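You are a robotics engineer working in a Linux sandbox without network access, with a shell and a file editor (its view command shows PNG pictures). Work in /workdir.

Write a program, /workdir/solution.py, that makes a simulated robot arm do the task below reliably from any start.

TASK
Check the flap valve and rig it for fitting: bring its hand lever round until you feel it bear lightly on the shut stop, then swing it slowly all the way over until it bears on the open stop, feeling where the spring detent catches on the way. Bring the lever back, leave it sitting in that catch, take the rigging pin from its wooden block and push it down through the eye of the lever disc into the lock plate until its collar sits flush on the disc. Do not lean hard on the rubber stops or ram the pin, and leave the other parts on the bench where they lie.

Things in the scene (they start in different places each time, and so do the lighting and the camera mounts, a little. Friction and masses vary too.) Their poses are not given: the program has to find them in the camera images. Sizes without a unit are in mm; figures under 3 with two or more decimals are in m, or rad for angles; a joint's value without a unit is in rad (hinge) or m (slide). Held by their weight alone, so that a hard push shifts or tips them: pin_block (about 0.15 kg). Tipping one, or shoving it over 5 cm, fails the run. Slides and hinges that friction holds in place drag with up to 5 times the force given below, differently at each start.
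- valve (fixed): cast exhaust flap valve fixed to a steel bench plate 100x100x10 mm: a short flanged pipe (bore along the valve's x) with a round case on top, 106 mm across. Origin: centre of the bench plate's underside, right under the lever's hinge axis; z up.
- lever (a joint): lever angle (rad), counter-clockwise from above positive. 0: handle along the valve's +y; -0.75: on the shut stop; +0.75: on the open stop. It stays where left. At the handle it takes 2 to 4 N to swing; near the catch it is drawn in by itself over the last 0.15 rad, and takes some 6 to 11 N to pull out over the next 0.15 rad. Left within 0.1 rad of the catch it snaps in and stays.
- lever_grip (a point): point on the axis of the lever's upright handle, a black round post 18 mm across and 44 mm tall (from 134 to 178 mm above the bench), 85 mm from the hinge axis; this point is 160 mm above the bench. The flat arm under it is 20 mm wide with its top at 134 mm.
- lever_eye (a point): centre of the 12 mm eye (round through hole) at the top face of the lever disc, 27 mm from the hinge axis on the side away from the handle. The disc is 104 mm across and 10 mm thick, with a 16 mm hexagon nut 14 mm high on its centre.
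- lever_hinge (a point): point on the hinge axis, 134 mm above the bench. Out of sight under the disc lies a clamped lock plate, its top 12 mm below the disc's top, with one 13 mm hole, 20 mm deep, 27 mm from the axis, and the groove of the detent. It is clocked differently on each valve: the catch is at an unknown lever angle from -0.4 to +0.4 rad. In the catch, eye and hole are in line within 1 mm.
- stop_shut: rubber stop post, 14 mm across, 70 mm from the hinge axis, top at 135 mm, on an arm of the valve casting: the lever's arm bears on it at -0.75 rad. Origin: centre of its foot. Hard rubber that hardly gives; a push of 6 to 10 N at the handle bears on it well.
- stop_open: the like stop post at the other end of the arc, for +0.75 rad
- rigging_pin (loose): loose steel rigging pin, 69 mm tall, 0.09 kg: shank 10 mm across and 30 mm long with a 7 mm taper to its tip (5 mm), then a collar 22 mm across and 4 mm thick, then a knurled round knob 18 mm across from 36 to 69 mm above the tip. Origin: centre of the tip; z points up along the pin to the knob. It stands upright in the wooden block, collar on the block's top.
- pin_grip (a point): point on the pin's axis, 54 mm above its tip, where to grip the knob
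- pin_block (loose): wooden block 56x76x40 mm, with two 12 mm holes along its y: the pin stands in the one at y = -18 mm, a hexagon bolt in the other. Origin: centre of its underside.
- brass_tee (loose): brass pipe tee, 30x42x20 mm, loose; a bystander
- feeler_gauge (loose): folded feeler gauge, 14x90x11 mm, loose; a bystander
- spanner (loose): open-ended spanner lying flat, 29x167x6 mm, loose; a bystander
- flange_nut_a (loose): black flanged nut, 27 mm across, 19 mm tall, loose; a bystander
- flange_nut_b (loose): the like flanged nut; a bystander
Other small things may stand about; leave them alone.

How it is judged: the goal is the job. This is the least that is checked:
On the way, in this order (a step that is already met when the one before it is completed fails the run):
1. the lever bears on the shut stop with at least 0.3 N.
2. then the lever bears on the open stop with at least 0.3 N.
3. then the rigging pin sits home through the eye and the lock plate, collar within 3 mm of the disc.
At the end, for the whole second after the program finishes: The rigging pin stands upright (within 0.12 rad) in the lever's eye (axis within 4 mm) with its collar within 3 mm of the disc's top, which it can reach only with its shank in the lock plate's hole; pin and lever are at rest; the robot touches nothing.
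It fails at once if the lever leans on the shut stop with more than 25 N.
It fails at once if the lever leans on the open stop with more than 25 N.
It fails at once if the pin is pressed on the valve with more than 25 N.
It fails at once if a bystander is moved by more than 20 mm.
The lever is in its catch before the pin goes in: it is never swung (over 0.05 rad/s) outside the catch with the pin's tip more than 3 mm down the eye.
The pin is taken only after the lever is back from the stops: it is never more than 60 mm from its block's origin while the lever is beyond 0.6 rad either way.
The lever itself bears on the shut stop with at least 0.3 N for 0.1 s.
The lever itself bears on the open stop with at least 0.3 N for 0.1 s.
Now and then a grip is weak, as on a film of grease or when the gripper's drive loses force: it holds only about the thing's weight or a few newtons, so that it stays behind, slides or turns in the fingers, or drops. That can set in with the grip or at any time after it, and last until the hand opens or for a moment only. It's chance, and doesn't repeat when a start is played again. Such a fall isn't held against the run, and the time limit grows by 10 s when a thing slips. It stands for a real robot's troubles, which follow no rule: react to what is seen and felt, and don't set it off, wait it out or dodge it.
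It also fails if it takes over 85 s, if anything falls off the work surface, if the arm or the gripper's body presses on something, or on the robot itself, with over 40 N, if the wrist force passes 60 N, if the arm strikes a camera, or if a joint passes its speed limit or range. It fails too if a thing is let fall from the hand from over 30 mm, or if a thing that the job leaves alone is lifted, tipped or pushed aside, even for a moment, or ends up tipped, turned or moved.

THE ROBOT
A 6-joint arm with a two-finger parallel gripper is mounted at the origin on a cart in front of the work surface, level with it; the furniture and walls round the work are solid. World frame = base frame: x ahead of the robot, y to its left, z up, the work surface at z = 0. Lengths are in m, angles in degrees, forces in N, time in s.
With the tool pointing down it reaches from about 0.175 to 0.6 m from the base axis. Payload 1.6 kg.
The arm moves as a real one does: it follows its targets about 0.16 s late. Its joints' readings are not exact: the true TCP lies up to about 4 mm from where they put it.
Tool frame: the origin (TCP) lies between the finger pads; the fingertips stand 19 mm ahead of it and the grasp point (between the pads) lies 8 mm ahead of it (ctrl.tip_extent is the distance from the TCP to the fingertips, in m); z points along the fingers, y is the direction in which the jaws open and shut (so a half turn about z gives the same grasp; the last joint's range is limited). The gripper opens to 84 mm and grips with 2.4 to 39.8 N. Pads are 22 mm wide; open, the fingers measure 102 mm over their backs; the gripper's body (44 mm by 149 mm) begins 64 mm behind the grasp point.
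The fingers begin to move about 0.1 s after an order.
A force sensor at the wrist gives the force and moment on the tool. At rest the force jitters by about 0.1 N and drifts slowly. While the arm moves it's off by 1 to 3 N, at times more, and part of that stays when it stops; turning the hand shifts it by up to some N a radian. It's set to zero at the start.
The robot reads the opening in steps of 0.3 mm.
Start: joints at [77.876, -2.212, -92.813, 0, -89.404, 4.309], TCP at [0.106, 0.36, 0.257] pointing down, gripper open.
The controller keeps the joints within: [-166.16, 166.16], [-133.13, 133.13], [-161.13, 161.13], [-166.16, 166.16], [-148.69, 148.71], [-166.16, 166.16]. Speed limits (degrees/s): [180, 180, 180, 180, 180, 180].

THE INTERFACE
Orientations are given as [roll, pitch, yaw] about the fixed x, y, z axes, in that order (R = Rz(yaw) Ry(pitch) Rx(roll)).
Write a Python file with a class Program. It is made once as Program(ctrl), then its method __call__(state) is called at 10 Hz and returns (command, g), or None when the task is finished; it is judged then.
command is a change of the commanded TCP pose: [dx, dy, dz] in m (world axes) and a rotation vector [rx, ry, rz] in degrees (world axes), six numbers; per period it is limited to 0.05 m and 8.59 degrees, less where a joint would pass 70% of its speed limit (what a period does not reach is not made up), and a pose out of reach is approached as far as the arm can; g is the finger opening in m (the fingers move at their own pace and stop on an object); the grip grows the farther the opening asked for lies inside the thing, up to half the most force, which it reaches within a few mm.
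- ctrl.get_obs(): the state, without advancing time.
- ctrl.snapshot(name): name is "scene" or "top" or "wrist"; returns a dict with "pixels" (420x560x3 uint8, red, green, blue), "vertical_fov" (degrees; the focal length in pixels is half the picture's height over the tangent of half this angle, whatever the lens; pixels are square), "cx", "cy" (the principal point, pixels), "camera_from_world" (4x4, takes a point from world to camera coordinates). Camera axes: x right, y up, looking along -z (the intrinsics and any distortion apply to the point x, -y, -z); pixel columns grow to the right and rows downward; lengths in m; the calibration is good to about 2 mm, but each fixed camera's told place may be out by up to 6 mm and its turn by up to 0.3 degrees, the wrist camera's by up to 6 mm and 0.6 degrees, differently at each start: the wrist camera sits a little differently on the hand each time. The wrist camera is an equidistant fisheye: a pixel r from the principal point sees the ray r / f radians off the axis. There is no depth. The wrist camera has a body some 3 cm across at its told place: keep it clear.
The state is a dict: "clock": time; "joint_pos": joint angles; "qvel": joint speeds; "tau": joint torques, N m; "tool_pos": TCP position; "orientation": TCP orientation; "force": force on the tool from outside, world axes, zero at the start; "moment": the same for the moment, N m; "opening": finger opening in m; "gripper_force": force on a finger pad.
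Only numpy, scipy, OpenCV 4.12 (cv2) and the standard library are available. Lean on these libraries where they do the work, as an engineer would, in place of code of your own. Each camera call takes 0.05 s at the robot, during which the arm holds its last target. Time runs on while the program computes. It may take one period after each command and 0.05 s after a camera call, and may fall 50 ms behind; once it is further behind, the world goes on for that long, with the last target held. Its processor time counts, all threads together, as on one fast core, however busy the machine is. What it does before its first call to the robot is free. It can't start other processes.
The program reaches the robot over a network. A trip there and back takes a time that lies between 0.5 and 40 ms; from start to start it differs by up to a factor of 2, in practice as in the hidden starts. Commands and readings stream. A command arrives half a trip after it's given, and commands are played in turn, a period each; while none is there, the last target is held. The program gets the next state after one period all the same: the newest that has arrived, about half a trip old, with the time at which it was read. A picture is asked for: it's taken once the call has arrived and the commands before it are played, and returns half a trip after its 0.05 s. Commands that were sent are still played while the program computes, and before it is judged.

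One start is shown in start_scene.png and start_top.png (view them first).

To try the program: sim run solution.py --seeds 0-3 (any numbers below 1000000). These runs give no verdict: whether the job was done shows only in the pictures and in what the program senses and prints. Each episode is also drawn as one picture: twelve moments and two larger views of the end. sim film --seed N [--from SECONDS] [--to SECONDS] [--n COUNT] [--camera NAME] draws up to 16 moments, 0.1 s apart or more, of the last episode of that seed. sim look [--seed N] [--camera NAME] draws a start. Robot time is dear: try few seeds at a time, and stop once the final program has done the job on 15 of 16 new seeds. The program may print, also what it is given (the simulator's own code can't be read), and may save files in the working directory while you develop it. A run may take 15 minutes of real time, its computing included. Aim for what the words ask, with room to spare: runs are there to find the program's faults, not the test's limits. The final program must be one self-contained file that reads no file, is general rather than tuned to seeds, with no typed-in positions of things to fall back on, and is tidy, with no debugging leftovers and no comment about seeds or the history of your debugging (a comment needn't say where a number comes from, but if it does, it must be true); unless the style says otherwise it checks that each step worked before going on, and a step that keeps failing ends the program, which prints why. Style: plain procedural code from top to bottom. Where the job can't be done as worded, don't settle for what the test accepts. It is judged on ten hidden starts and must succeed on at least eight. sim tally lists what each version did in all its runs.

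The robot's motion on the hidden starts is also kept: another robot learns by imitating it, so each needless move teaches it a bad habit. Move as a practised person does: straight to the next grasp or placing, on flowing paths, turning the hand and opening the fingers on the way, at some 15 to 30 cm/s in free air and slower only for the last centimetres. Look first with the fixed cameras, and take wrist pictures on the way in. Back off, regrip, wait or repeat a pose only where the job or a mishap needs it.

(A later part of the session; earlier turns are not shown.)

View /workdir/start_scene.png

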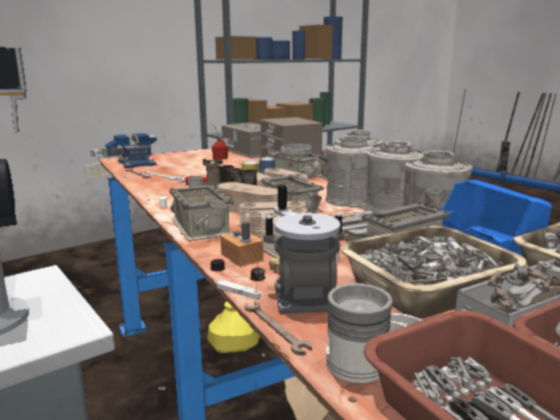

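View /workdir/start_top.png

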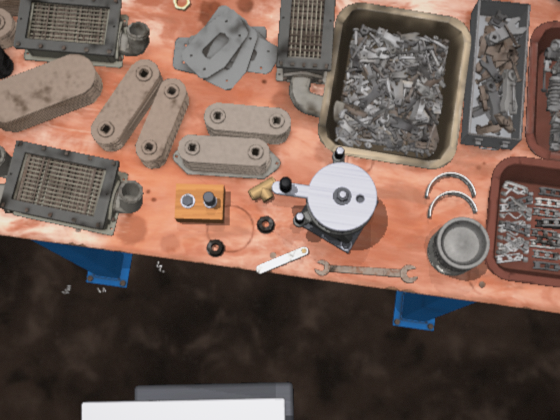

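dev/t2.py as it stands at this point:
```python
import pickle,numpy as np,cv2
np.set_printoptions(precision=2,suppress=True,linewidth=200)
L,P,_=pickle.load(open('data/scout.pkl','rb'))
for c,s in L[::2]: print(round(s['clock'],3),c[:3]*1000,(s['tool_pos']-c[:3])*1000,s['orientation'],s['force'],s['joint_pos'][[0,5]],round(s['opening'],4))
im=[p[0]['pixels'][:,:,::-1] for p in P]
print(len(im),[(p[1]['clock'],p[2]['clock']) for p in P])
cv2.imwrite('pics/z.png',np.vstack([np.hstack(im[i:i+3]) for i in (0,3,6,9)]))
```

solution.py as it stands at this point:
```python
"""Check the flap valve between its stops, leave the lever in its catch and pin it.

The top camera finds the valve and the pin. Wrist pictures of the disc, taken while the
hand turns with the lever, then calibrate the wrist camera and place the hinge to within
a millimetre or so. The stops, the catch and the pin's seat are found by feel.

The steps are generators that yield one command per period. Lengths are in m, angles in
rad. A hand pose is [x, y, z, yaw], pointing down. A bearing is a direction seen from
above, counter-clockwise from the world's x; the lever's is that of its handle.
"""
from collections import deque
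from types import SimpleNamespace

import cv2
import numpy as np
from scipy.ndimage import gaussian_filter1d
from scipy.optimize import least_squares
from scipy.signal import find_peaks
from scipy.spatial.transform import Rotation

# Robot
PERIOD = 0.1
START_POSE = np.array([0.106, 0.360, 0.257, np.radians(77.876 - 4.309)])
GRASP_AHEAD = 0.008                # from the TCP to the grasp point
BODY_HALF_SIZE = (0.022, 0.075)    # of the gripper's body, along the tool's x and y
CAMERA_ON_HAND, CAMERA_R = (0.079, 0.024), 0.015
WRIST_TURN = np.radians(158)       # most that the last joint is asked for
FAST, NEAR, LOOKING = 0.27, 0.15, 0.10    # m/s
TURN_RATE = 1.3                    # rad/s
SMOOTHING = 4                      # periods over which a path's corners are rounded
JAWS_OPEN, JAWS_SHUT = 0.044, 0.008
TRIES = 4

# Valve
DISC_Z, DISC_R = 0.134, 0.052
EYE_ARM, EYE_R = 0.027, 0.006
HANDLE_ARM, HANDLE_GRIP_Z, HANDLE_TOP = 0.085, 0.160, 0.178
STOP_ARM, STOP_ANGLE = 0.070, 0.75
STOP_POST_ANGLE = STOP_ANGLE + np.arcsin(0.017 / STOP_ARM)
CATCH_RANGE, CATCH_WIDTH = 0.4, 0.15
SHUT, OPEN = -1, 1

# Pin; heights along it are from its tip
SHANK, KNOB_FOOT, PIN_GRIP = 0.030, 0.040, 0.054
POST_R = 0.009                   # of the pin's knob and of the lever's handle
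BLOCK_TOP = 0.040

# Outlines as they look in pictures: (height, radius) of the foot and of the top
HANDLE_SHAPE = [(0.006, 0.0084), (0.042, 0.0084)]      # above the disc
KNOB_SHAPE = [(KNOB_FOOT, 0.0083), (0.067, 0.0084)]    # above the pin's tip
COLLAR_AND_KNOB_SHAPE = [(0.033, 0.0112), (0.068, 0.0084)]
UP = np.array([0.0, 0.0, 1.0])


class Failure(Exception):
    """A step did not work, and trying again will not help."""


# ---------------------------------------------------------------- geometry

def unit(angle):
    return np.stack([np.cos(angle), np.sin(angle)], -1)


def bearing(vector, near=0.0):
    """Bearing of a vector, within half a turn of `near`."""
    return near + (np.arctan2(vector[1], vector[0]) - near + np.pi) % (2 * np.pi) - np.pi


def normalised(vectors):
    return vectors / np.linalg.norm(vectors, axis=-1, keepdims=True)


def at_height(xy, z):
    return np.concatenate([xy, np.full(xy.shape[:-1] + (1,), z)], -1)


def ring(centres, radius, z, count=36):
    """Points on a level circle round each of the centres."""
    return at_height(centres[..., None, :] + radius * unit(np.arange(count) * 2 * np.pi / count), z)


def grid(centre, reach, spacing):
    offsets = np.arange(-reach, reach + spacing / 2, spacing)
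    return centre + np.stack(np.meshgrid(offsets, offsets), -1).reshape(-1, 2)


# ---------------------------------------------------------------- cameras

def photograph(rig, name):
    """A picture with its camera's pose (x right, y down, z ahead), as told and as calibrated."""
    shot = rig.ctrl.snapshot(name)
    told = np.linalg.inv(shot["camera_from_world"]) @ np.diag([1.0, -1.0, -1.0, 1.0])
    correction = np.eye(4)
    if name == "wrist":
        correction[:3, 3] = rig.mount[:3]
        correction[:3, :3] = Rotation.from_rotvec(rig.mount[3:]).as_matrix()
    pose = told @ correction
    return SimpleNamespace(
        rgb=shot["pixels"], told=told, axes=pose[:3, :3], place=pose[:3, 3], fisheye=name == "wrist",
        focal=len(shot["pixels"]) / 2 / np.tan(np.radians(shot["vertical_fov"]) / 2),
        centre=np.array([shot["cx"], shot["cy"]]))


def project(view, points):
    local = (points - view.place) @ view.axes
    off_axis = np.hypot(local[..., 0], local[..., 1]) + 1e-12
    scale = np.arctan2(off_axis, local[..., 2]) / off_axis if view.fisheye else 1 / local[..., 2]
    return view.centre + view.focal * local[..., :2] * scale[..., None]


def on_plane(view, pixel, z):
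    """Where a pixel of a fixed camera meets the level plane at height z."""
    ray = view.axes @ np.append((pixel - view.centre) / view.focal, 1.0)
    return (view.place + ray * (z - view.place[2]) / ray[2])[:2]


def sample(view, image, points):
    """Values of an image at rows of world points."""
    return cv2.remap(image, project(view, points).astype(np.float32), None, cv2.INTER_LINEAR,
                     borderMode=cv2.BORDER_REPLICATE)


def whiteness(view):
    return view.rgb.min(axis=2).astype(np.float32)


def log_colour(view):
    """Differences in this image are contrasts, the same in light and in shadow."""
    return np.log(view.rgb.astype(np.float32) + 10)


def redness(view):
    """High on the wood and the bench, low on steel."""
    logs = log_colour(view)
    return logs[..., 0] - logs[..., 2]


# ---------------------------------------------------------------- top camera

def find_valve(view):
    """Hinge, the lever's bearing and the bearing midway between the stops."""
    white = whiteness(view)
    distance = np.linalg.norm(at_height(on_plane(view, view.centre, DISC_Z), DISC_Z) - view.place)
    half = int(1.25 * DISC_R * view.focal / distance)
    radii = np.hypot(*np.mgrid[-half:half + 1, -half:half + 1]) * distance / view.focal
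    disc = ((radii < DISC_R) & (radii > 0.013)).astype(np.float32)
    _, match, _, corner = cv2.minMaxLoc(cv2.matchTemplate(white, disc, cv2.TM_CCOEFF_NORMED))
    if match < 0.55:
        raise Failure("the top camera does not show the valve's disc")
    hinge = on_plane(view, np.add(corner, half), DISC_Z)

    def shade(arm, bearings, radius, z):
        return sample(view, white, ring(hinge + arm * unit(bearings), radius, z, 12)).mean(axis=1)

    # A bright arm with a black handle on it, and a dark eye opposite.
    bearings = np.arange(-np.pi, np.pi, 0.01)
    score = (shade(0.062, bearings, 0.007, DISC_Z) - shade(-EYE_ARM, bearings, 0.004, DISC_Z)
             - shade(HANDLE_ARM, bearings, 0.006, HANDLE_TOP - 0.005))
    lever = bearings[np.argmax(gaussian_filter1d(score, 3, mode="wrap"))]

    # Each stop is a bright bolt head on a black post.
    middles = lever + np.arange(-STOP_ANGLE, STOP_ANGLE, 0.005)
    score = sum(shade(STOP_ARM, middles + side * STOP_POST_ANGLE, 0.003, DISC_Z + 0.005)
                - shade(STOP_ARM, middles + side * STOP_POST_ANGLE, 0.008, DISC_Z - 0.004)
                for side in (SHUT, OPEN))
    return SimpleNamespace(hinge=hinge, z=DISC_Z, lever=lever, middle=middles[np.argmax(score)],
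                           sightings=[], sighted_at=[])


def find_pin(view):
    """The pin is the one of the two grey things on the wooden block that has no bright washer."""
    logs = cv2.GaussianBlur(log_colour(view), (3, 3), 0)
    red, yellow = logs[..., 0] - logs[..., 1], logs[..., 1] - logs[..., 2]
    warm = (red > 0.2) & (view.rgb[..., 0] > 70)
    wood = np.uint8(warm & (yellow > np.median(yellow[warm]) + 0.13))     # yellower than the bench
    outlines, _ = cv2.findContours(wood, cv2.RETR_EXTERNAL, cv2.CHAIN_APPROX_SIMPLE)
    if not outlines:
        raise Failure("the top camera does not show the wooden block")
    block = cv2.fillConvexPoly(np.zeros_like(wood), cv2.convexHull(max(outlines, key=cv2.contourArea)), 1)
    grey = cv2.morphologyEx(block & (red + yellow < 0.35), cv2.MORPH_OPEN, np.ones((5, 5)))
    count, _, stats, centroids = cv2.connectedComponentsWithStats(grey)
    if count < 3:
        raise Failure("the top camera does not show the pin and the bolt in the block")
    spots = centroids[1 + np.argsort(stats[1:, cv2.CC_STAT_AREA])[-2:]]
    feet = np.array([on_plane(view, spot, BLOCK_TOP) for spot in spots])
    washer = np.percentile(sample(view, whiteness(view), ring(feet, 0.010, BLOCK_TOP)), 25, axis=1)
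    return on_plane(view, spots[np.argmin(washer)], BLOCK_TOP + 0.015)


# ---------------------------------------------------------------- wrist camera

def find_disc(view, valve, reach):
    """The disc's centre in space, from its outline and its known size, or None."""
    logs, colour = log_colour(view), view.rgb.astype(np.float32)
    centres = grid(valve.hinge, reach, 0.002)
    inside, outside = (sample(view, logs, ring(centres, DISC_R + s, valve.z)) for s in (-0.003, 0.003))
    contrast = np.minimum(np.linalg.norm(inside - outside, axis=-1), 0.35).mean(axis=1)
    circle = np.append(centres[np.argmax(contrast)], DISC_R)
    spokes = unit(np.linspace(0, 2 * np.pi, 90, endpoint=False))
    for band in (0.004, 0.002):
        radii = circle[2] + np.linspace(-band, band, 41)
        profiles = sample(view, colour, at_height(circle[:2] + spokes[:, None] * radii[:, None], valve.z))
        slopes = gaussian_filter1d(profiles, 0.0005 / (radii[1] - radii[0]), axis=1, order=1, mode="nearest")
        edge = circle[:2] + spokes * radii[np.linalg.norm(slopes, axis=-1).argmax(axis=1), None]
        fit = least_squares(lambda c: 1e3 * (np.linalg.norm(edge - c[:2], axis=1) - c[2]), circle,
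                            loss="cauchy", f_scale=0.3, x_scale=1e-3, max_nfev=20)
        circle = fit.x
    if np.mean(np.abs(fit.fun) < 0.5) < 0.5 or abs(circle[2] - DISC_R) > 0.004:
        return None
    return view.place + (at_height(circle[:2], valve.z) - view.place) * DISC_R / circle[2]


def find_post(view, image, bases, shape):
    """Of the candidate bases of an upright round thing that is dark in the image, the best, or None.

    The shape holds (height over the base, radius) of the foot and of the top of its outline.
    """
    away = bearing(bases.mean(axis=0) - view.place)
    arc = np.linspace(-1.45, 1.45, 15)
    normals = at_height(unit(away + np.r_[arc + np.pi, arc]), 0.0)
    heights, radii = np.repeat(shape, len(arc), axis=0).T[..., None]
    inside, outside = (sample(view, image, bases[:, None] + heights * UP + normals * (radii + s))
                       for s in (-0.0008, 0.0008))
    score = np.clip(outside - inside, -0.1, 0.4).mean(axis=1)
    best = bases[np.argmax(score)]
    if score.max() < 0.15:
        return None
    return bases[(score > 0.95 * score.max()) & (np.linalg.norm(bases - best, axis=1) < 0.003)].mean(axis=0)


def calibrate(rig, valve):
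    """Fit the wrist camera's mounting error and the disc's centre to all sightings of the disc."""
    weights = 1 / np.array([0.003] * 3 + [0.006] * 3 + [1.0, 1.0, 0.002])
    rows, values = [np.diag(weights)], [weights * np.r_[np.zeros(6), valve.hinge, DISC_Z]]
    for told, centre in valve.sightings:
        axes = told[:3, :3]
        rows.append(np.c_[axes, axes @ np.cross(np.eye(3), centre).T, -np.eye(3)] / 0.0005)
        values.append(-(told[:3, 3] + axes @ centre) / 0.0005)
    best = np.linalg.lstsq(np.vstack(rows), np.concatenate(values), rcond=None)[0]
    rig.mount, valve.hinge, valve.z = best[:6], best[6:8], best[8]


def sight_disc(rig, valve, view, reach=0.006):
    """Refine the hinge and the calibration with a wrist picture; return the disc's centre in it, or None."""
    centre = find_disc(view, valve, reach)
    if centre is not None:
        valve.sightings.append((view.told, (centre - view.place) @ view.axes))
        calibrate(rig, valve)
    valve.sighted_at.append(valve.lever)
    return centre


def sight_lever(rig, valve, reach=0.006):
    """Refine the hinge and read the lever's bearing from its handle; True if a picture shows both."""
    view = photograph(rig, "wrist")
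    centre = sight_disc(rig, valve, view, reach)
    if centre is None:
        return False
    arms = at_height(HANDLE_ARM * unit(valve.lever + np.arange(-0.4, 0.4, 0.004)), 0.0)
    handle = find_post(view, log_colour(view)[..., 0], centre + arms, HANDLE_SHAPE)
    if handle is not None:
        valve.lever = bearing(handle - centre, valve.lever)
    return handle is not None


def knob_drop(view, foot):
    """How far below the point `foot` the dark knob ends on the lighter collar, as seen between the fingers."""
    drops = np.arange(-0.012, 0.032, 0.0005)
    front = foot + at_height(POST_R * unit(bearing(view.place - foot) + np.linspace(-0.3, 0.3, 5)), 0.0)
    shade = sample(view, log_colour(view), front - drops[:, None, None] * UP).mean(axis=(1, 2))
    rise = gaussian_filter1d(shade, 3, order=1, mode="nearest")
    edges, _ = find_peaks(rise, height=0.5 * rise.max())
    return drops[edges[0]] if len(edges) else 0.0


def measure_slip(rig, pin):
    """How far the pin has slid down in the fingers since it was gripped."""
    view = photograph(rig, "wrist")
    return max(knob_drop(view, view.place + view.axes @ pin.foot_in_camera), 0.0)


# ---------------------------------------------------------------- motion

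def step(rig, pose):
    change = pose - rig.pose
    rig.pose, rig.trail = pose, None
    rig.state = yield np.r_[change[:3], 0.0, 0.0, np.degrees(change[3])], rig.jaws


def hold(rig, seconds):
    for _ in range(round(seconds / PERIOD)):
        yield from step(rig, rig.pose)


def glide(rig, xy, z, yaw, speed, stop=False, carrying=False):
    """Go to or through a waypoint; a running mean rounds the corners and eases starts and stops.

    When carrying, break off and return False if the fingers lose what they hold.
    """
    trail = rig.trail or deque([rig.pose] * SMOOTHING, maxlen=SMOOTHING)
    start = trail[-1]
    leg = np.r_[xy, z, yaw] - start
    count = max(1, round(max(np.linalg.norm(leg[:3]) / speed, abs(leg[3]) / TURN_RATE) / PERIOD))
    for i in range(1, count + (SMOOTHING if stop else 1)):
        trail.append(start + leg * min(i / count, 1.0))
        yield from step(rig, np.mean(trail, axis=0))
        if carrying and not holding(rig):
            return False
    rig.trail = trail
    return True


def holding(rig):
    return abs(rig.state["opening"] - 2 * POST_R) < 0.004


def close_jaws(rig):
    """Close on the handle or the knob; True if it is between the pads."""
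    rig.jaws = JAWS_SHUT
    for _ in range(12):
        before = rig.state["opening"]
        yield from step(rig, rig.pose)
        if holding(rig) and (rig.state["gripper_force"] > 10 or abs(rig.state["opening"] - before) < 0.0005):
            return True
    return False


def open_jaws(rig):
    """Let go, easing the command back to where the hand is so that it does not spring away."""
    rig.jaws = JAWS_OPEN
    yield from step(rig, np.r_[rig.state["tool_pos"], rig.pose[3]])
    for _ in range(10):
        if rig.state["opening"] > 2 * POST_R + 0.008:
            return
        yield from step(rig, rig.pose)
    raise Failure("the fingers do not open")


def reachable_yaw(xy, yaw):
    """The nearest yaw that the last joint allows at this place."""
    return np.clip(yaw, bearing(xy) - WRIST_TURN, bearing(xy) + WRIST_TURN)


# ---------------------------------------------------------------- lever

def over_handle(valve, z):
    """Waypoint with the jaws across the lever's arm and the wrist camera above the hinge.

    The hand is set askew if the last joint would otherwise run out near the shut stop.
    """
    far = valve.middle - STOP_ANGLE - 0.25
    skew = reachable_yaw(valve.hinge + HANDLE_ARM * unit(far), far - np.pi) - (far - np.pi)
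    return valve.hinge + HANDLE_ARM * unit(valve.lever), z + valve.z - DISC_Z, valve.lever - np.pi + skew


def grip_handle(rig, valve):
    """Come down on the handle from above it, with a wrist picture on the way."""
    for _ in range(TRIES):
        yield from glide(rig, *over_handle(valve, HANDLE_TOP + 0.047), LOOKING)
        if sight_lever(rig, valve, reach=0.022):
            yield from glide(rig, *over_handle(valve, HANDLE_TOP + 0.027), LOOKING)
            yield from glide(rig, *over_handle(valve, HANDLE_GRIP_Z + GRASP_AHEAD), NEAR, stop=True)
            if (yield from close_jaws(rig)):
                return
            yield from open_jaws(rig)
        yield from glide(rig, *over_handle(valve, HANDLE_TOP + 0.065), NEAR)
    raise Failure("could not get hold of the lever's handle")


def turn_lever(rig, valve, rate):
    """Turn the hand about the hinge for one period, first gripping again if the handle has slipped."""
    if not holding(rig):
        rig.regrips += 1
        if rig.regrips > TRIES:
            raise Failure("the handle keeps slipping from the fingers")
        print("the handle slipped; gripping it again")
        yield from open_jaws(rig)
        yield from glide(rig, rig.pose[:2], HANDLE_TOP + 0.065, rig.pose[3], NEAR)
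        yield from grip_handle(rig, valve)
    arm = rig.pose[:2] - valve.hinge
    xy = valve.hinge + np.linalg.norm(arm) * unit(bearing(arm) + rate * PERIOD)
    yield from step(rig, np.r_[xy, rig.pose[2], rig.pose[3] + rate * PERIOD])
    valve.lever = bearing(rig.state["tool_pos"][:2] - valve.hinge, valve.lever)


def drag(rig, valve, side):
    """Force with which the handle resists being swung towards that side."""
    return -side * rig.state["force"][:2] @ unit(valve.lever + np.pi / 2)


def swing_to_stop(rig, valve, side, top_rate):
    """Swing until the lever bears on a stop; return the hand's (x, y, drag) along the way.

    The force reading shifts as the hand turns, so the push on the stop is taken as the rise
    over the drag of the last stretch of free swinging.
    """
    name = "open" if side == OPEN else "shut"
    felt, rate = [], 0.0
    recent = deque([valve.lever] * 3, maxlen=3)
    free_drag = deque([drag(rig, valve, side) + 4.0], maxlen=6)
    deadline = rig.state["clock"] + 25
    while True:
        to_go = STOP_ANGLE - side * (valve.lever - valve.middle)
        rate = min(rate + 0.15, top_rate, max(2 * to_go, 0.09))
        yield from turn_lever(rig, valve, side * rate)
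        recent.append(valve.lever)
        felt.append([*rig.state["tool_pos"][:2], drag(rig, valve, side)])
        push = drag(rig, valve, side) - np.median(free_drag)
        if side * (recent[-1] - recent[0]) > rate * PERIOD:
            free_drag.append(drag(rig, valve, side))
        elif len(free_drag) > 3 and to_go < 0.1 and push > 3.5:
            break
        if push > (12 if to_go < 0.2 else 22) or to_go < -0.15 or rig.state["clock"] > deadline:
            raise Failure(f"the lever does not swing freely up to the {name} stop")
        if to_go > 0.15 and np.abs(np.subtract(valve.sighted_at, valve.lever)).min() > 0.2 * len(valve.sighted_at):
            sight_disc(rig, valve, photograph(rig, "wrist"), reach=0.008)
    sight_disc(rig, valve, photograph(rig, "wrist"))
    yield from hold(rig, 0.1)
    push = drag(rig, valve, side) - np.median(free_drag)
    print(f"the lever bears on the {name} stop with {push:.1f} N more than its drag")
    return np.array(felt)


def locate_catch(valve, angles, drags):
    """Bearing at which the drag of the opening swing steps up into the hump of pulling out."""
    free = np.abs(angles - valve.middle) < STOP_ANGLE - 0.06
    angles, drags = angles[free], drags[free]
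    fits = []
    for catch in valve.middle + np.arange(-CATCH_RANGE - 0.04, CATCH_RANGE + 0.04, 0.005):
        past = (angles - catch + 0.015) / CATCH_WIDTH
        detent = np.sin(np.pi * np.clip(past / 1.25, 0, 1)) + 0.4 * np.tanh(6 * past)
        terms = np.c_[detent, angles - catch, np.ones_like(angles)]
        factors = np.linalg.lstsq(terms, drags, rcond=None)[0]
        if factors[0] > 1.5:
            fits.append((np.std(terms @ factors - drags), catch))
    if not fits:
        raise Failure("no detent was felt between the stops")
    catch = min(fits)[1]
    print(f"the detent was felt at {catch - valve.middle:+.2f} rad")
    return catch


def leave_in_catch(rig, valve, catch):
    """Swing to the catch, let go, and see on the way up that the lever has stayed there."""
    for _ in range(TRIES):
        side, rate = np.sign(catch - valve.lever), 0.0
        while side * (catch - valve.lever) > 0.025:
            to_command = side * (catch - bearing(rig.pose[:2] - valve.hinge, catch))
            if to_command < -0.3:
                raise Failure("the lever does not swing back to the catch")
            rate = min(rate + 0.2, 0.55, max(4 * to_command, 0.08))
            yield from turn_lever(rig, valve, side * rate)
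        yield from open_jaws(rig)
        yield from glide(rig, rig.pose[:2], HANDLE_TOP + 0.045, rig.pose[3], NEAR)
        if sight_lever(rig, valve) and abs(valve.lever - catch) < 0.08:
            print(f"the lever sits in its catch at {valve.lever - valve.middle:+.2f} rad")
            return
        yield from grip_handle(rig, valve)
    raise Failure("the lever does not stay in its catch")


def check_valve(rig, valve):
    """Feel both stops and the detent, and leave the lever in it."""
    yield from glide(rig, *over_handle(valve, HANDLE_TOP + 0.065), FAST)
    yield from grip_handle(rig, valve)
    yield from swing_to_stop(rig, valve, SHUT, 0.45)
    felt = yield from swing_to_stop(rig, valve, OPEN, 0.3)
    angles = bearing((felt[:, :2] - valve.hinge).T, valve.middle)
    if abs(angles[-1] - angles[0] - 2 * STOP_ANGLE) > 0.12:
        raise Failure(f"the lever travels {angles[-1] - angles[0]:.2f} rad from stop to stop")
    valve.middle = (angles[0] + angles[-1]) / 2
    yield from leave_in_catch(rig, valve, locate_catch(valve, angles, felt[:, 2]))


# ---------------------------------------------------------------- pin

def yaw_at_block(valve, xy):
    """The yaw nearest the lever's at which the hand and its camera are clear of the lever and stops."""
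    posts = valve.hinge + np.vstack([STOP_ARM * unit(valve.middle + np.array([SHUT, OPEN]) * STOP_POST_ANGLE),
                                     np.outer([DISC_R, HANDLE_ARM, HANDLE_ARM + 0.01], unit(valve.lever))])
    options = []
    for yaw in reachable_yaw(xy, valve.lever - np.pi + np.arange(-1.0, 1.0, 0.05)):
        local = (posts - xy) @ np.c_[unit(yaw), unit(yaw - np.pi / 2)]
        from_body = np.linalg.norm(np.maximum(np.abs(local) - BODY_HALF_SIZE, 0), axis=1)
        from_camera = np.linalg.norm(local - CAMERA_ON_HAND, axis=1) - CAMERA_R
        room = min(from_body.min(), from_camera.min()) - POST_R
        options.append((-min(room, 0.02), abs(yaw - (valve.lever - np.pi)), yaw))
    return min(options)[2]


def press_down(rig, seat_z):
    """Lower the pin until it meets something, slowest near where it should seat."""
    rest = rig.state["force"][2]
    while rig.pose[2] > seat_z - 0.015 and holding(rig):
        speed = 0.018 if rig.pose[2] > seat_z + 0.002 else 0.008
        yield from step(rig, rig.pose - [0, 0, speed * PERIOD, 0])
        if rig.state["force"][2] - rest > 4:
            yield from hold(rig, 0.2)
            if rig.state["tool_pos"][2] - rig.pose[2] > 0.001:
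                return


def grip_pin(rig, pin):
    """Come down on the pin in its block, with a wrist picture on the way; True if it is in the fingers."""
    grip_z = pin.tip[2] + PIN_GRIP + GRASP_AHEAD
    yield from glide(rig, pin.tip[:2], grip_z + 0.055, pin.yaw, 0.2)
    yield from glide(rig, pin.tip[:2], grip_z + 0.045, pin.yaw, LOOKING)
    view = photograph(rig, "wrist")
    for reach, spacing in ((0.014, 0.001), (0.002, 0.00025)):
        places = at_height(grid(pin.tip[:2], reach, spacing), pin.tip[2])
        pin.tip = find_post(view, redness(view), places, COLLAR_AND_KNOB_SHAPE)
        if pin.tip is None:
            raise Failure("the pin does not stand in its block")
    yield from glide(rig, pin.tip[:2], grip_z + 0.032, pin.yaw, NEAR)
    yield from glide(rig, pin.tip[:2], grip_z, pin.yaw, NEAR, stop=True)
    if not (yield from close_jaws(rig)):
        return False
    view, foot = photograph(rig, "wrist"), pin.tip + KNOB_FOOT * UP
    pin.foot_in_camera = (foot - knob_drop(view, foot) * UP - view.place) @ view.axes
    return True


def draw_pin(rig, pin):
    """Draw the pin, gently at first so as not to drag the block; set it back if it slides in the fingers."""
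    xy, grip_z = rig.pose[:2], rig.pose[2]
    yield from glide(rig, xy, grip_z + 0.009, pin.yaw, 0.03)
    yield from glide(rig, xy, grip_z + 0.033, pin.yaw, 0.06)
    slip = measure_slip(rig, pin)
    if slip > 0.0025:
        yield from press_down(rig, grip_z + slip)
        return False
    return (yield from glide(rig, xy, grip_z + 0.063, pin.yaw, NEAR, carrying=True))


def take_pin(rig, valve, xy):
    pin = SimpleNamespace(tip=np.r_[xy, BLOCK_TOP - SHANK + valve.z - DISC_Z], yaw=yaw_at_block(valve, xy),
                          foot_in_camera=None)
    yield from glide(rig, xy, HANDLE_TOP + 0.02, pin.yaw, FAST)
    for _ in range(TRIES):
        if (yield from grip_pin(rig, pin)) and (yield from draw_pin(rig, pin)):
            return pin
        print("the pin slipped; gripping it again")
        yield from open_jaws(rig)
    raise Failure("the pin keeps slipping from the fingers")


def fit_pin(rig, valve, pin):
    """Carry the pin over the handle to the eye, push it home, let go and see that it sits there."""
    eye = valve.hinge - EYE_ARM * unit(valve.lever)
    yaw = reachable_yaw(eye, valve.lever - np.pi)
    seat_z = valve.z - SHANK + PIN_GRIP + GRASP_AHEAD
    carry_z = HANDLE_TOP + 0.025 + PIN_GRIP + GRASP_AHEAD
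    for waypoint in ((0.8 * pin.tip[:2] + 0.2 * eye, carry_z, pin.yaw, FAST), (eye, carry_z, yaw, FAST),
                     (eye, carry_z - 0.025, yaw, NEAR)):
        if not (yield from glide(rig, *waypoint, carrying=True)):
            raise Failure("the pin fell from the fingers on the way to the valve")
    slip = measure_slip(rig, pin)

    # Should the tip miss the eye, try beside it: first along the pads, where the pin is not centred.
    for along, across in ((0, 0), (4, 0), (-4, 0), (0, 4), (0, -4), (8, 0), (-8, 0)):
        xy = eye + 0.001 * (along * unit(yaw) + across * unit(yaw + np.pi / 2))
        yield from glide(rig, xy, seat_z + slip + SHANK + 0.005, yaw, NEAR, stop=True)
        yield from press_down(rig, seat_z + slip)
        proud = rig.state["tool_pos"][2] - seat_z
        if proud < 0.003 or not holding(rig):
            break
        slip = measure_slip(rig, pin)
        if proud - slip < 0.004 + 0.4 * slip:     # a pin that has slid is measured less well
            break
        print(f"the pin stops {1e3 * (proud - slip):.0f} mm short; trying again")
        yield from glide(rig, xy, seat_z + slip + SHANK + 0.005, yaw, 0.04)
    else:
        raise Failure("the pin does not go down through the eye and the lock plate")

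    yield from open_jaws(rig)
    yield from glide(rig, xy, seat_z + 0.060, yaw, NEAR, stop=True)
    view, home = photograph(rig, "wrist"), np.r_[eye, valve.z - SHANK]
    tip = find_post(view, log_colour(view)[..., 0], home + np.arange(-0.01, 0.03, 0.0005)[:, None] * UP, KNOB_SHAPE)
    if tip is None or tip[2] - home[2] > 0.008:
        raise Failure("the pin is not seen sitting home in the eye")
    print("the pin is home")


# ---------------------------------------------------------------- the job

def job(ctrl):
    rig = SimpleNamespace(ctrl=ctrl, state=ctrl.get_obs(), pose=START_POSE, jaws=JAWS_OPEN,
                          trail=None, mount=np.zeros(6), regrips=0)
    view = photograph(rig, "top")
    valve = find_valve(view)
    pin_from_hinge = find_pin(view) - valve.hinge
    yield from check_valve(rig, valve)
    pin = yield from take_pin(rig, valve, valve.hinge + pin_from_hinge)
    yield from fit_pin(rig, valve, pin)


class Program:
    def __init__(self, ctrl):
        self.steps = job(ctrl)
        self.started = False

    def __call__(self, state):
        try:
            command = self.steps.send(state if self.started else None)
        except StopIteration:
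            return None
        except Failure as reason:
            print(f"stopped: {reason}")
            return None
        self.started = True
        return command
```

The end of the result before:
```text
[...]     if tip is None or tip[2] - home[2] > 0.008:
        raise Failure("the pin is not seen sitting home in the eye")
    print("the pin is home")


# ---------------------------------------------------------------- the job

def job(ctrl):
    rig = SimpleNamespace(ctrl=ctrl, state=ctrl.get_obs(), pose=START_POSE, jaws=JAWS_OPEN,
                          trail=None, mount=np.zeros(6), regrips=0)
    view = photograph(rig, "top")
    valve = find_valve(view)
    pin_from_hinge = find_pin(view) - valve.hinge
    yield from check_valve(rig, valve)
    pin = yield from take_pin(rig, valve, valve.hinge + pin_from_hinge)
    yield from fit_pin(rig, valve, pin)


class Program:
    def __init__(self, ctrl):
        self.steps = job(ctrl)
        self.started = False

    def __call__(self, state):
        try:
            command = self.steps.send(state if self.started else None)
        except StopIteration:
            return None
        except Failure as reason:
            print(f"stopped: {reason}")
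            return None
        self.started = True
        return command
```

```bash
cd /workdir; python3 - <<'E'
s=open('dev/src.py').read()
s=s.replace('''def normalised(vectors):
    return vectors / np.linalg.norm(vectors, axis=-1, keepdims=True)


''','').replace('EYE_ARM, EYE_R = 0.027, 0.006','EYE_ARM = 0.027')
s=s.replace("np.radians(77.876 - 4.309)])","np.radians(77.876 - 4.309)])    # yaw: first joint less the last")
s=s.replace("POST_R = 0.009                   #","POST_R = 0.009                     #")
s=s.replace('''def take_pin(rig, valve, xy):
''','''def take_pin(rig, valve, xy):
    """Go to the block and get the pin out of it."""
''')
s=s.replace("gently at first so as not to drag the block; set","gently while it is in its hole; set")
s=s.replace('''    weights = 1 / np.array([0.003]''','''    # Unknowns: the camera's shift and turn, then the centre. The first rows keep them near their nominal values.
    weights = 1 / np.array([0.003]''')
open('dev/src.py','w').write(s)
E
grep -v 'print("DEV' dev/src.py > solution.py; sim run solution.py --seeds 1000-1007 | grep -v printed
```

```text
seed 1000: ran (26.04 s)
  peaks (forces smoothed over 0.04 s; joint_speed as a share of its limit): {'wrist_N': 12.42, 'joint_speed': 0.32}
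    the lever bears on the shut stop with 4.9 N more than its drag
    the lever bears on the open stop with 6.4 N more than its drag
    the detent was felt at +0.03 rad
    the lever sits in its catch at +0.05 rad
    the pin is home
seed 1001: ran (28.23 s)
  peaks (forces smoothed over 0.04 s; joint_speed as a share of its limit): {'wrist_N': 13.45, 'joint_speed': 0.34}
    the lever bears on the shut stop with 4.3 N more than its drag
    the lever bears on the open stop with 6.0 N more than its drag
    the detent was felt at -0.32 rad
    the lever sits in its catch at -0.29 rad
    the pin is home
seed 1002: ran (27.97 s)
  peaks (forces smoothed over 0.04 s; joint_speed as a share of its limit): {'wrist_N': 16.55, 'joint_speed': 0.3}
    the lever bears on the shut stop with 4.9 N more than its drag
    the lever bears on the open stop with 5.0 N more than its drag
    the detent was felt at -0.11 rad
    the lever sits in its catch at -0.11 rad
    the pin is home
seed 1003: ran (27.43 s)
  peaks (forces smoothed over 0.04 s; joint_speed as a share of its limit): {'wrist_N': 13.25, 'joint_speed': 0.3}
    the lever bears on the shut stop with 5.8 N more than its drag
    the lever bears on the open stop with 5.2 N more than its drag
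    the detent was felt at +0.20 rad
    the lever sits in its catch at +0.22 rad
    the pin is home
seed 1004: ran (28.47 s)
  peaks (forces smoothed over 0.04 s; joint_speed as a share of its limit): {'wrist_N': 15.21, 'joint_speed': 0.3}
    the lever bears on the shut stop with 5.3 N more than its drag
    the lever bears on the open stop with 5.9 N more than its drag
    the detent was felt at +0.10 rad
    the lever sits in its catch at +0.12 rad
    the pin is home
seed 1005: ran (27.59 s)
  peaks (forces smoothed over 0.04 s; joint_speed as a share of its limit): {'wrist_N': 20.06, 'joint_speed': 0.3}
    the lever bears on the shut stop with 4.9 N more than its drag
    the lever bears on the open stop with 5.9 N more than its drag
    the detent was felt at +0.23 rad
    the lever sits in its catch at +0.25 rad
    the pin is home
seed 1006: ran (26.09 s)
  peaks (forces smoothed over 0.04 s; joint_speed as a share of its limit): {'wrist_N': 16.05, 'joint_speed': 0.31}
    the lever bears on the shut stop with 4.1 N more than its drag
    the lever bears on the open stop with 5.1 N more than its drag
    the detent was felt at +0.21 rad
    the lever sits in its catch at +0.23 rad
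    the pin is home
seed 1007: ran (27.32 s)
  peaks (forces smoothed over 0.04 s; joint_speed as a share of its limit): {'wrist_N': 18.35, 'joint_speed': 0.35}
    the lever bears on the shut stop with 4.6 N more than its drag
    the lever bears on the open stop with 6.1 N more than its drag
    the detent was felt at +0.08 rad
    the lever sits in its catch at +0.09 rad
    the pin is home
seed 1000 drawn, picture: /workdir/pics/film_40_1000.png
seed 1001 drawn, picture: /workdir/pics/film_40_1001.png
seed 1002 drawn, picture: /workdir/pics/film_40_1002.png
seed 1003 drawn, picture: /workdir/pics/film_40_1003.png
seed 1004 drawn, picture: /workdir/pics/film_40_1004.png
seed 1005 drawn, picture: /workdir/pics/film_40_1005.png
seed 1006 drawn, picture: /workdir/pics/film_40_1006.png
seed 1007 drawn, picture: /workdir/pics/film_40_1007.png
8 run
```

View /workdir/pics/film_40_1005.png

```bash
cd /workdir; python3 - <<'E'
import pickle,numpy as np
np.set_printoptions(precision=1,suppress=True)
for k in range(8,20):
    S=pickle.load(open('data/run_%03d.pkl'%k,'rb'))['states']
    g=[i for i,s in enumerate(S) if s['opening']<.02];f0=S[g[0]-3]['force']
    i=max(g,key=lambda i:np.linalg.norm(S[i]['force']-f0));print(k,round(S[i]['clock'],1),S[i]['force']-f0,S[i]['tool_pos']*1e3)
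E
```

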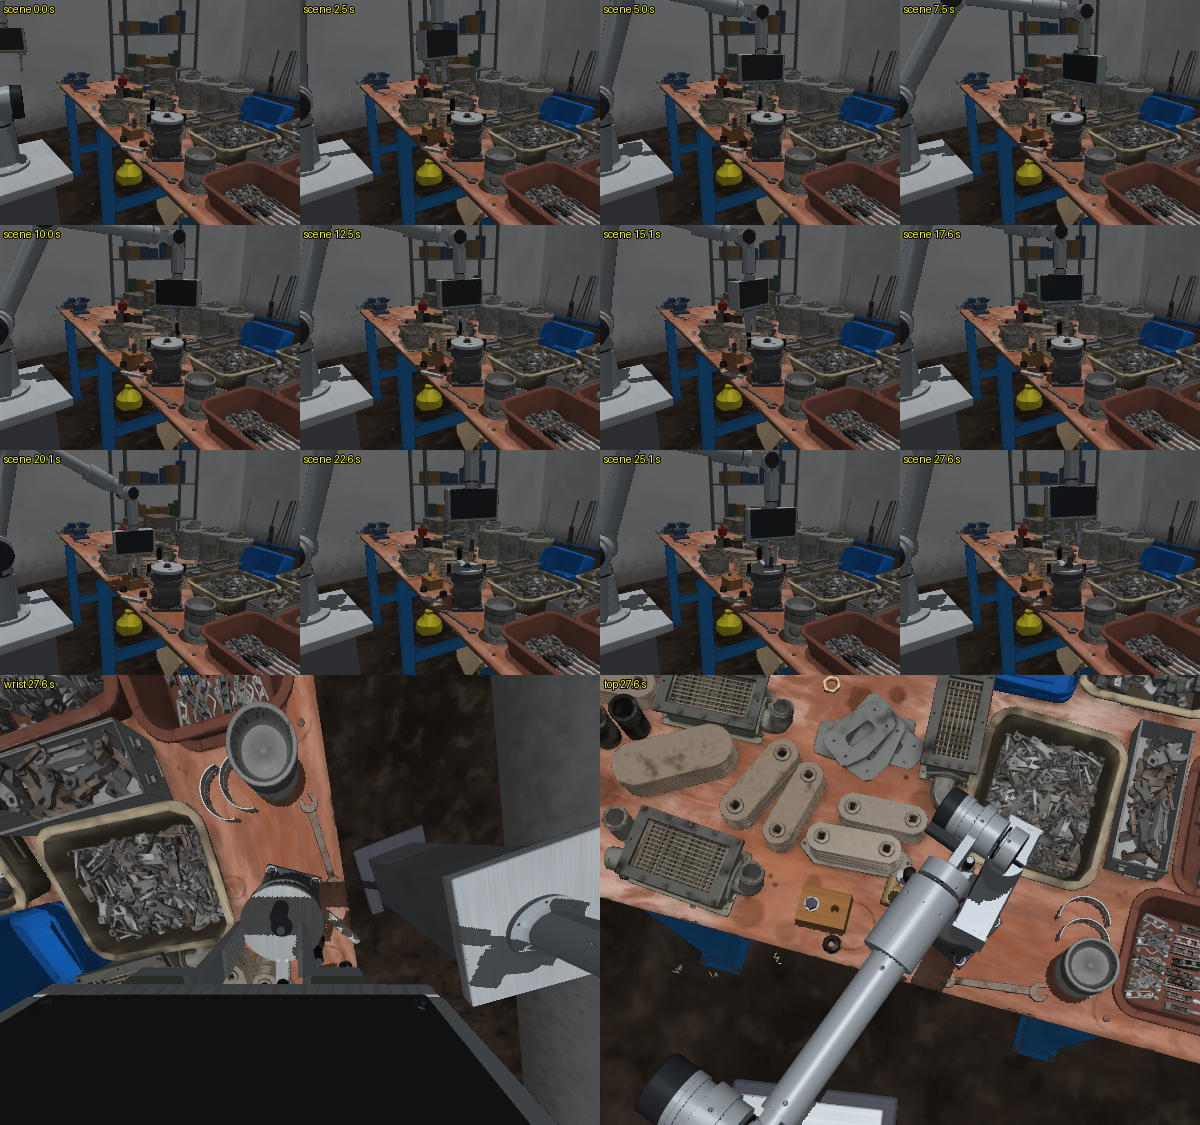

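```text
8 7.0 [-8.3  8.5  9.4] [ 536.3 -303.3  166.6]
9 8.9 [-6.9  9.4 10.5] [ 529.7 -244.7  167.2]
10 7.7 [-9.6  2.9 10.4] [ 524.4 -213.6  167.6]
11 9.0 [-4.1  8.1 13. ] [ 526.1 -270.8  169.1]
12 7.2 [-6.   7.  10.3] [ 522.7 -242.6  168.4]
13 30.0 [-8.9  6.5 12.7] [ 410.1 -287.6  165. ]
14 11.8 [11.7 -5.5  3.2] [ 516.9 -205.2  167.9]
15 8.0 [-5.5  5.5  9.1] [ 528.6 -260.7  167.6]
16 7.2 [-12.2   5.8  13.5] [ 522.1 -224.7  168.3]
17 8.2 [2.9 5.  9.7] [ 537.9 -261.2  168.4]
18 6.3 [-8.3  8.4 10.4] [ 522.  -222.3  166.4]
19 6.7 [-6.1  5.8 10. ] [ 521.5 -245.5  167.3]
```

```bash
cd /workdir; sim run solution.py --seeds 1008-1015 | grep -vE "printed|drawn"; python3 - <<'E'
import cv2,glob,numpy as np
o=[]
for s in range(1000,1016):
    im=cv2.imread(glob.glob(f'pics/film_*_{s}.png')[0])
    a=cv2.resize(im[855:975,225:345],None,fx=2,fy=2,interpolation=cv2.INTER_CUBIC);b=cv2.resize(im[820:1020,760:930],(204,240))
    t=np.hstack([a,b]);t=np.uint8(255*(t/255)**.75);cv2.putText(t,str(s),(3,18),0,.6,(0,255,0),2);o.append(t)
cv2.imwrite('pics/z.png',np.vstack([np.hstack(o[i:i+4]) for i in range(0,16,4)]))
E
sim tally
```

View /workdir/pics/z.png

```text
seed 1008: ran (26.27 s)
  peaks (forces smoothed over 0.04 s; joint_speed as a share of its limit): {'wrist_N': 17.79, 'joint_speed': 0.34}
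    the lever bears on the shut stop with 6.1 N more than its drag
    the lever bears on the open stop with 5.8 N more than its drag
    the detent was felt at +0.37 rad
    the lever sits in its catch at +0.39 rad
    the pin is home
seed 1009: ran (28.36 s)
  peaks (forces smoothed over 0.04 s; joint_speed as a share of its limit): {'wrist_N': 16.42, 'joint_speed': 0.3}
    the lever bears on the shut stop with 4.7 N more than its drag
    the lever bears on the open stop with 6.8 N more than its drag
    the detent was felt at +0.25 rad
    the lever sits in its catch at +0.25 rad
    the pin is home
seed 1010: ran (28.08 s)
  peaks (forces smoothed over 0.04 s; joint_speed as a share of its limit): {'wrist_N': 16.18, 'joint_speed': 0.3}
    the lever bears on the shut stop with 4.6 N more than its drag
    the lever bears on the open stop with 5.5 N more than its drag
    the detent was felt at +0.20 rad
    the lever sits in its catch at +0.22 rad
    stopped: the pin is not seen sitting home in the eye
seed 1011: ran (27.38 s)
  peaks (forces smoothed over 0.04 s; joint_speed as a share of its limit): {'wrist_N': 12.85, 'joint_speed': 0.32}
    the lever bears on the shut stop with 4.5 N more than its drag
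    the lever bears on the open stop with 5.3 N more than its drag
    the detent was felt at -0.30 rad
    the lever sits in its catch at -0.29 rad
    the pin is home
seed 1012: ran (26.32 s)
  peaks (forces smoothed over 0.04 s; joint_speed as a share of its limit): {'wrist_N': 15.78, 'joint_speed': 0.29}
    the lever bears on the shut stop with 4.1 N more than its drag
    the lever bears on the open stop with 5.5 N more than its drag
    the detent was felt at +0.00 rad
    the lever sits in its catch at +0.01 rad
    the pin is home
seed 1013: ran (25.97 s)
  peaks (forces smoothed over 0.04 s; joint_speed as a share of its limit): {'wrist_N': 17.22, 'joint_speed': 0.32}
    the lever bears on the shut stop with 5.6 N more than its drag
    the lever bears on the open stop with 5.2 N more than its drag
    the detent was felt at +0.17 rad
    the lever sits in its catch at +0.16 rad
    the pin is home
seed 1014: ran (26.07 s)
  peaks (forces smoothed over 0.04 s; joint_speed as a share of its limit): {'wrist_N': 13.29, 'joint_speed': 0.31}
    the lever bears on the shut stop with 5.1 N more than its drag
    the lever bears on the open stop with 5.7 N more than its drag
    the detent was felt at +0.02 rad
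    the lever sits in its catch at +0.03 rad
    the pin is home
seed 1015: ran (28.2 s)
  peaks (forces smoothed over 0.04 s; joint_speed as a share of its limit): {'wrist_N': 12.83, 'joint_speed': 0.33}
    the lever bears on the shut stop with 4.4 N more than its drag
    the lever bears on the open stop with 5.4 N more than its drag
    the detent was felt at -0.33 rad
    the lever sits in its catch at -0.34 rad
    the pin is home
8 run
version 1, dev/cap.py: 8 runs, on seeds 0-7; peak wrist force 0 N, highest fall 0 mm, largest shift of a thing to be left alone 0 mm
version 2, dev/scout.py: 1 runs, on seeds 0; peak wrist force 1 N, highest fall 0 mm, largest shift of a thing to be left alone 0 mm
version 3, dev/exp.py: 1 runs, on seeds 0; peak wrist force 13 N, highest fall 0 mm, largest shift of a thing to be left alone 3 mm
version 4, dev/logged.py: 3 runs, on seeds 1-3; peak wrist force 25 N, highest fall 11 mm, largest shift of a thing to be left alone 3 mm
version 5, dev/logged.py: 4 runs, on seeds 2,4-6; peak wrist force 12 N, highest fall 0 mm, largest shift of a thing to be left alone 3 mm
version 6, dev/logged.py: 8 runs, on seeds 7-14; peak wrist force 16 N, highest fall 0 mm, largest shift of a thing to be left alone 4 mm
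version 7, dev/logged.py: 4 runs, on seeds 11,119,136,138; peak wrist force 18 N, highest fall 0 mm, largest shift of a thing to be left alone 3 mm
version 8, dev/logged.py: 1 runs, on seeds 20; peak wrist force 10 N, highest fall 6 mm, largest shift of a thing to be left alone 2 mm
version 9, dev/logged.py: 1 runs, on seeds 21; peak wrist force 17 N, highest fall 0 mm, largest shift of a thing to be left alone 0 mm
version 10, dev/logged.py: 1 runs, on seeds 21; peak wrist force 13 N, highest fall 0 mm, largest shift of a thing to be left alone 0 mm
version 11, solution.py as it stands: 16 runs, on seeds 1000-1015; peak wrist force 20 N, highest fall 0 mm, largest shift of a thing to be left alone 3 mm
```

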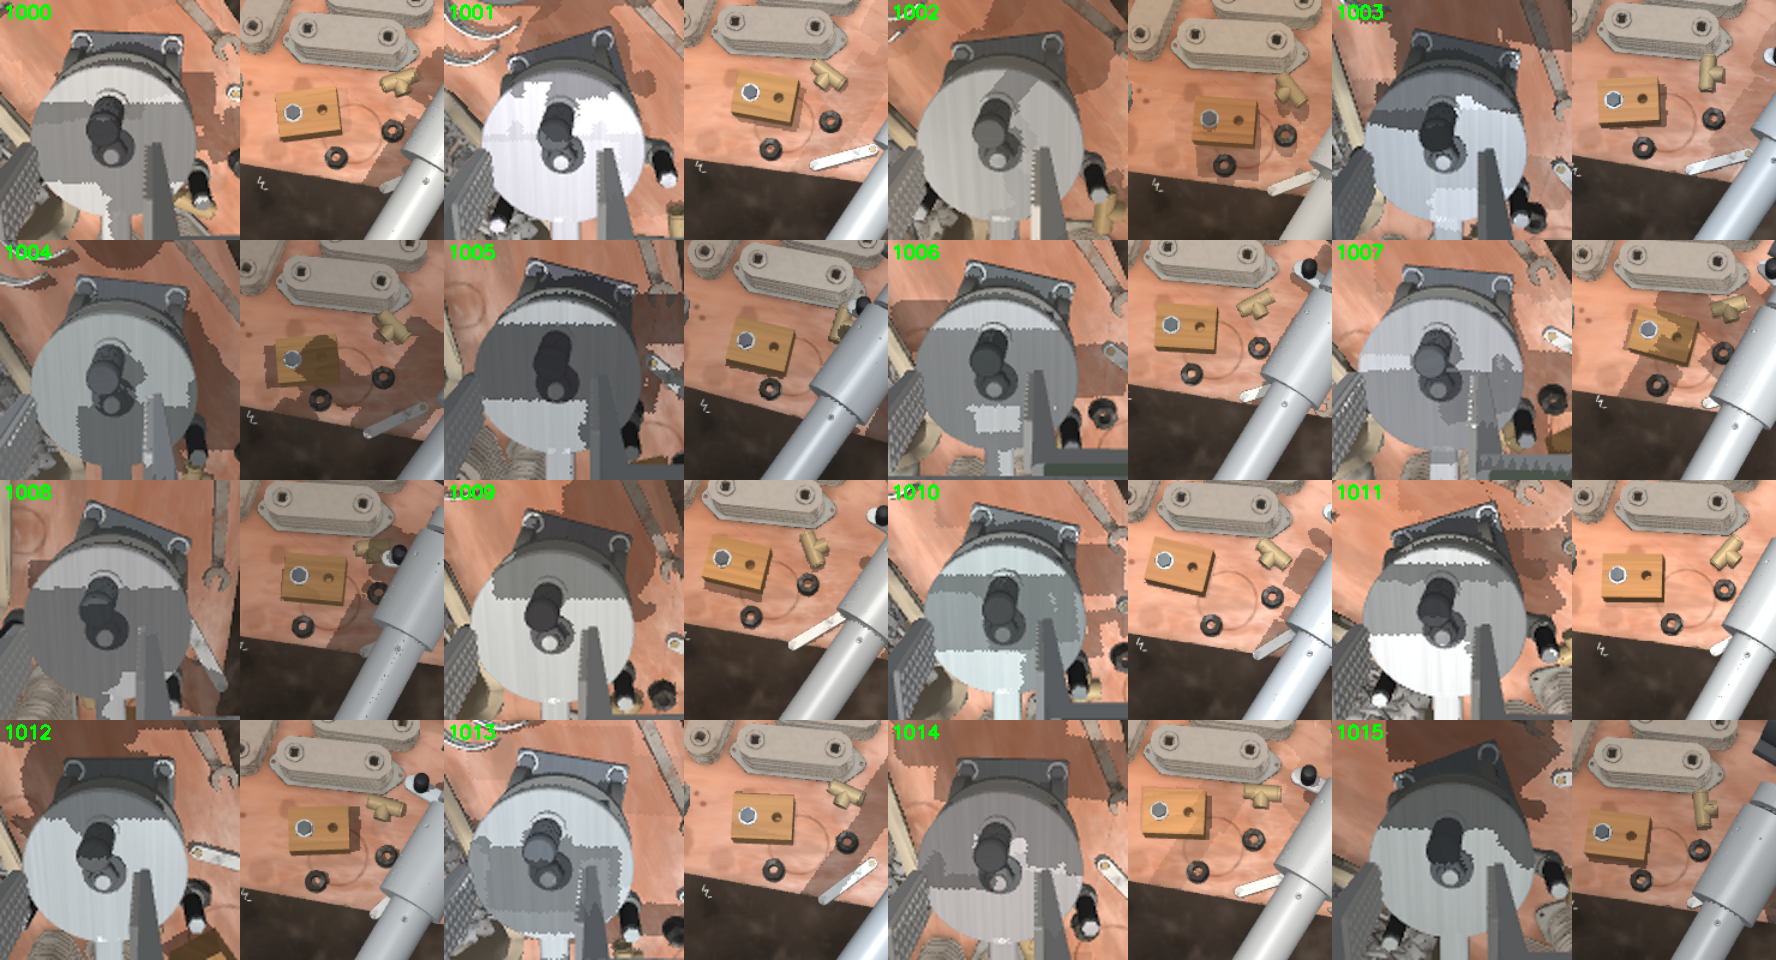

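```bash
cd /workdir; a=$(sim film --seed 1010 --from 24.6 --to 28.1 --n 4 --camera scene | awk '{print $NF}'); b=$(sim film --seed 1009 --from 24.9 --to 28.4 --n 4 --camera scene | awk '{print $NF}'); python3 - $a $b <<'E'
import sys,cv2,numpy as np
o=[cv2.imread(f) for f in sys.argv[1:]];print([i.shape for i in o])
cv2.imwrite('pics/z.png',np.uint8(255*(np.vstack(o)/255)**.75))
E
grep -n "DEV\|seed" solution.py
```

View /workdir/pics/z.png

```text
[(900, 1200, 3), (900, 1200, 3)]
```

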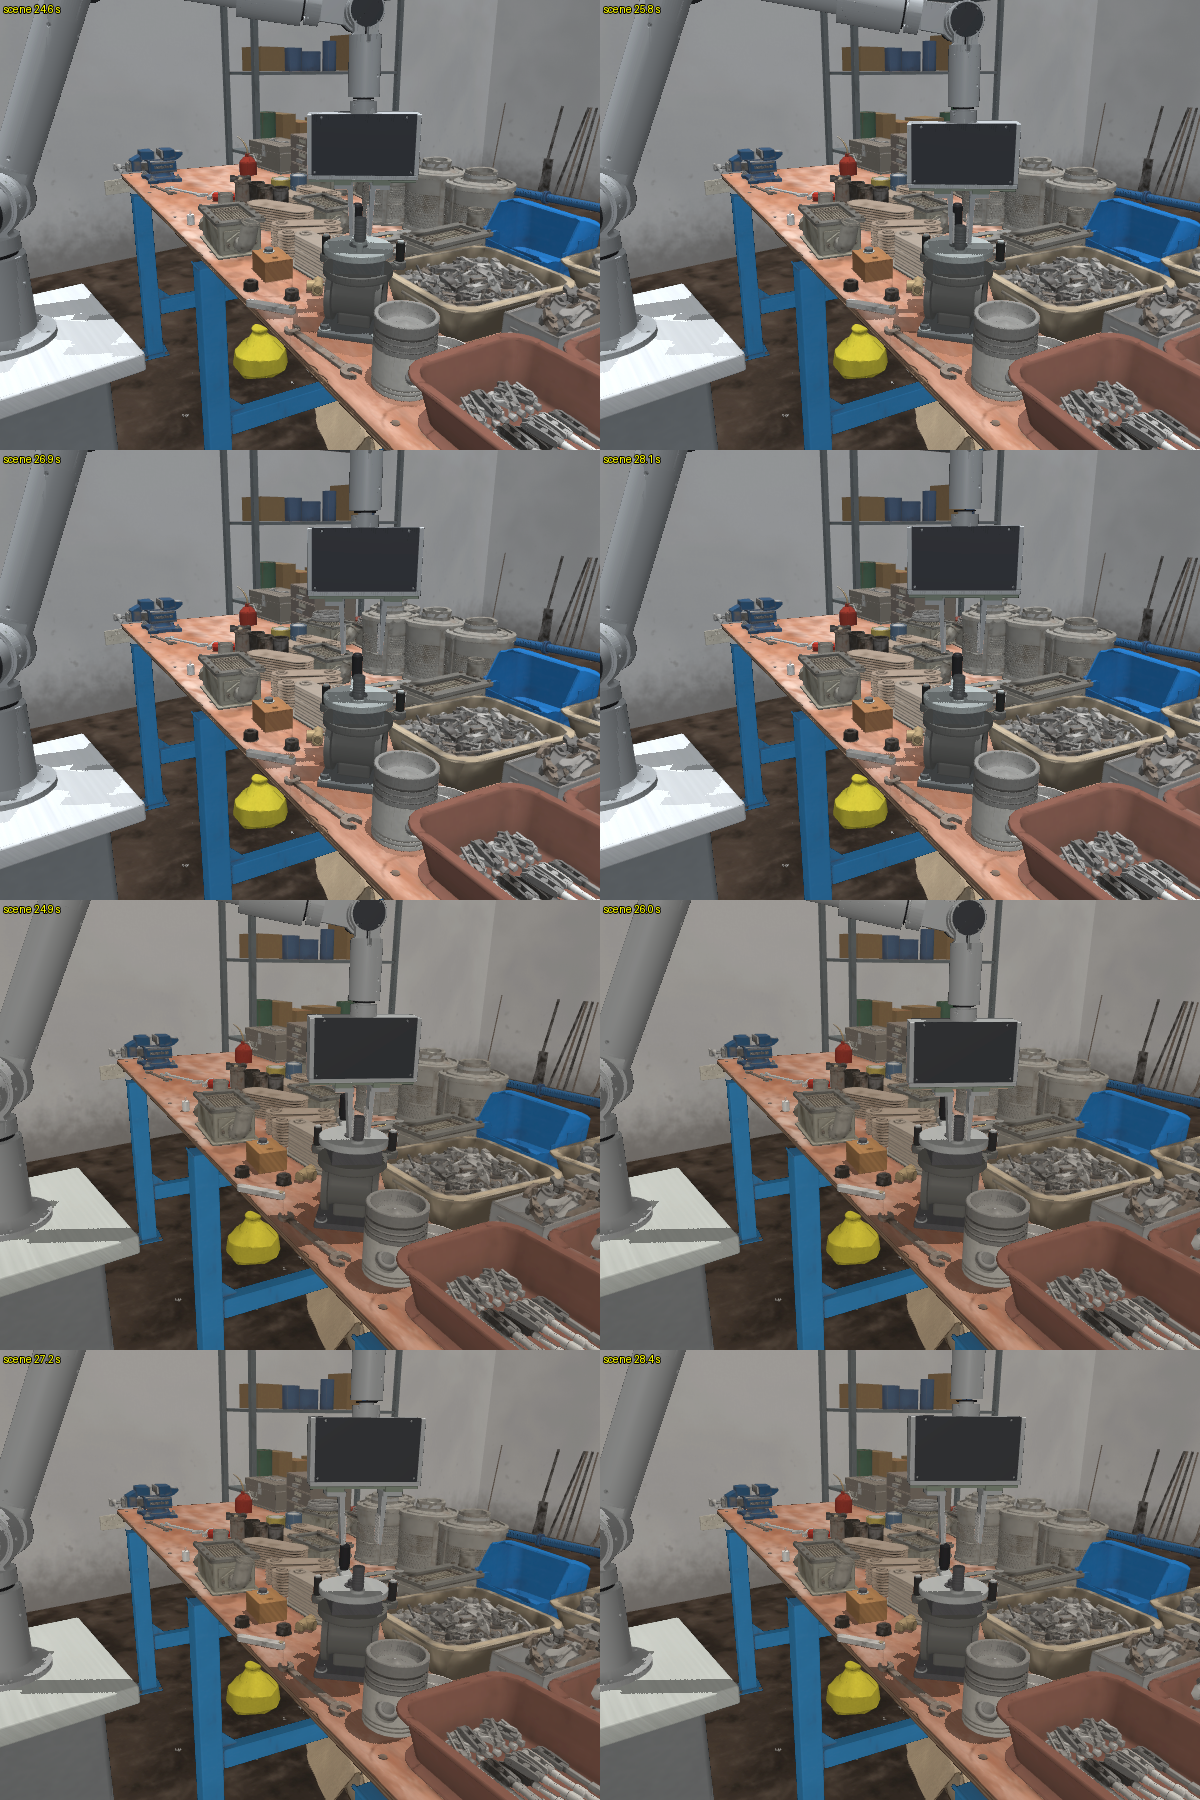

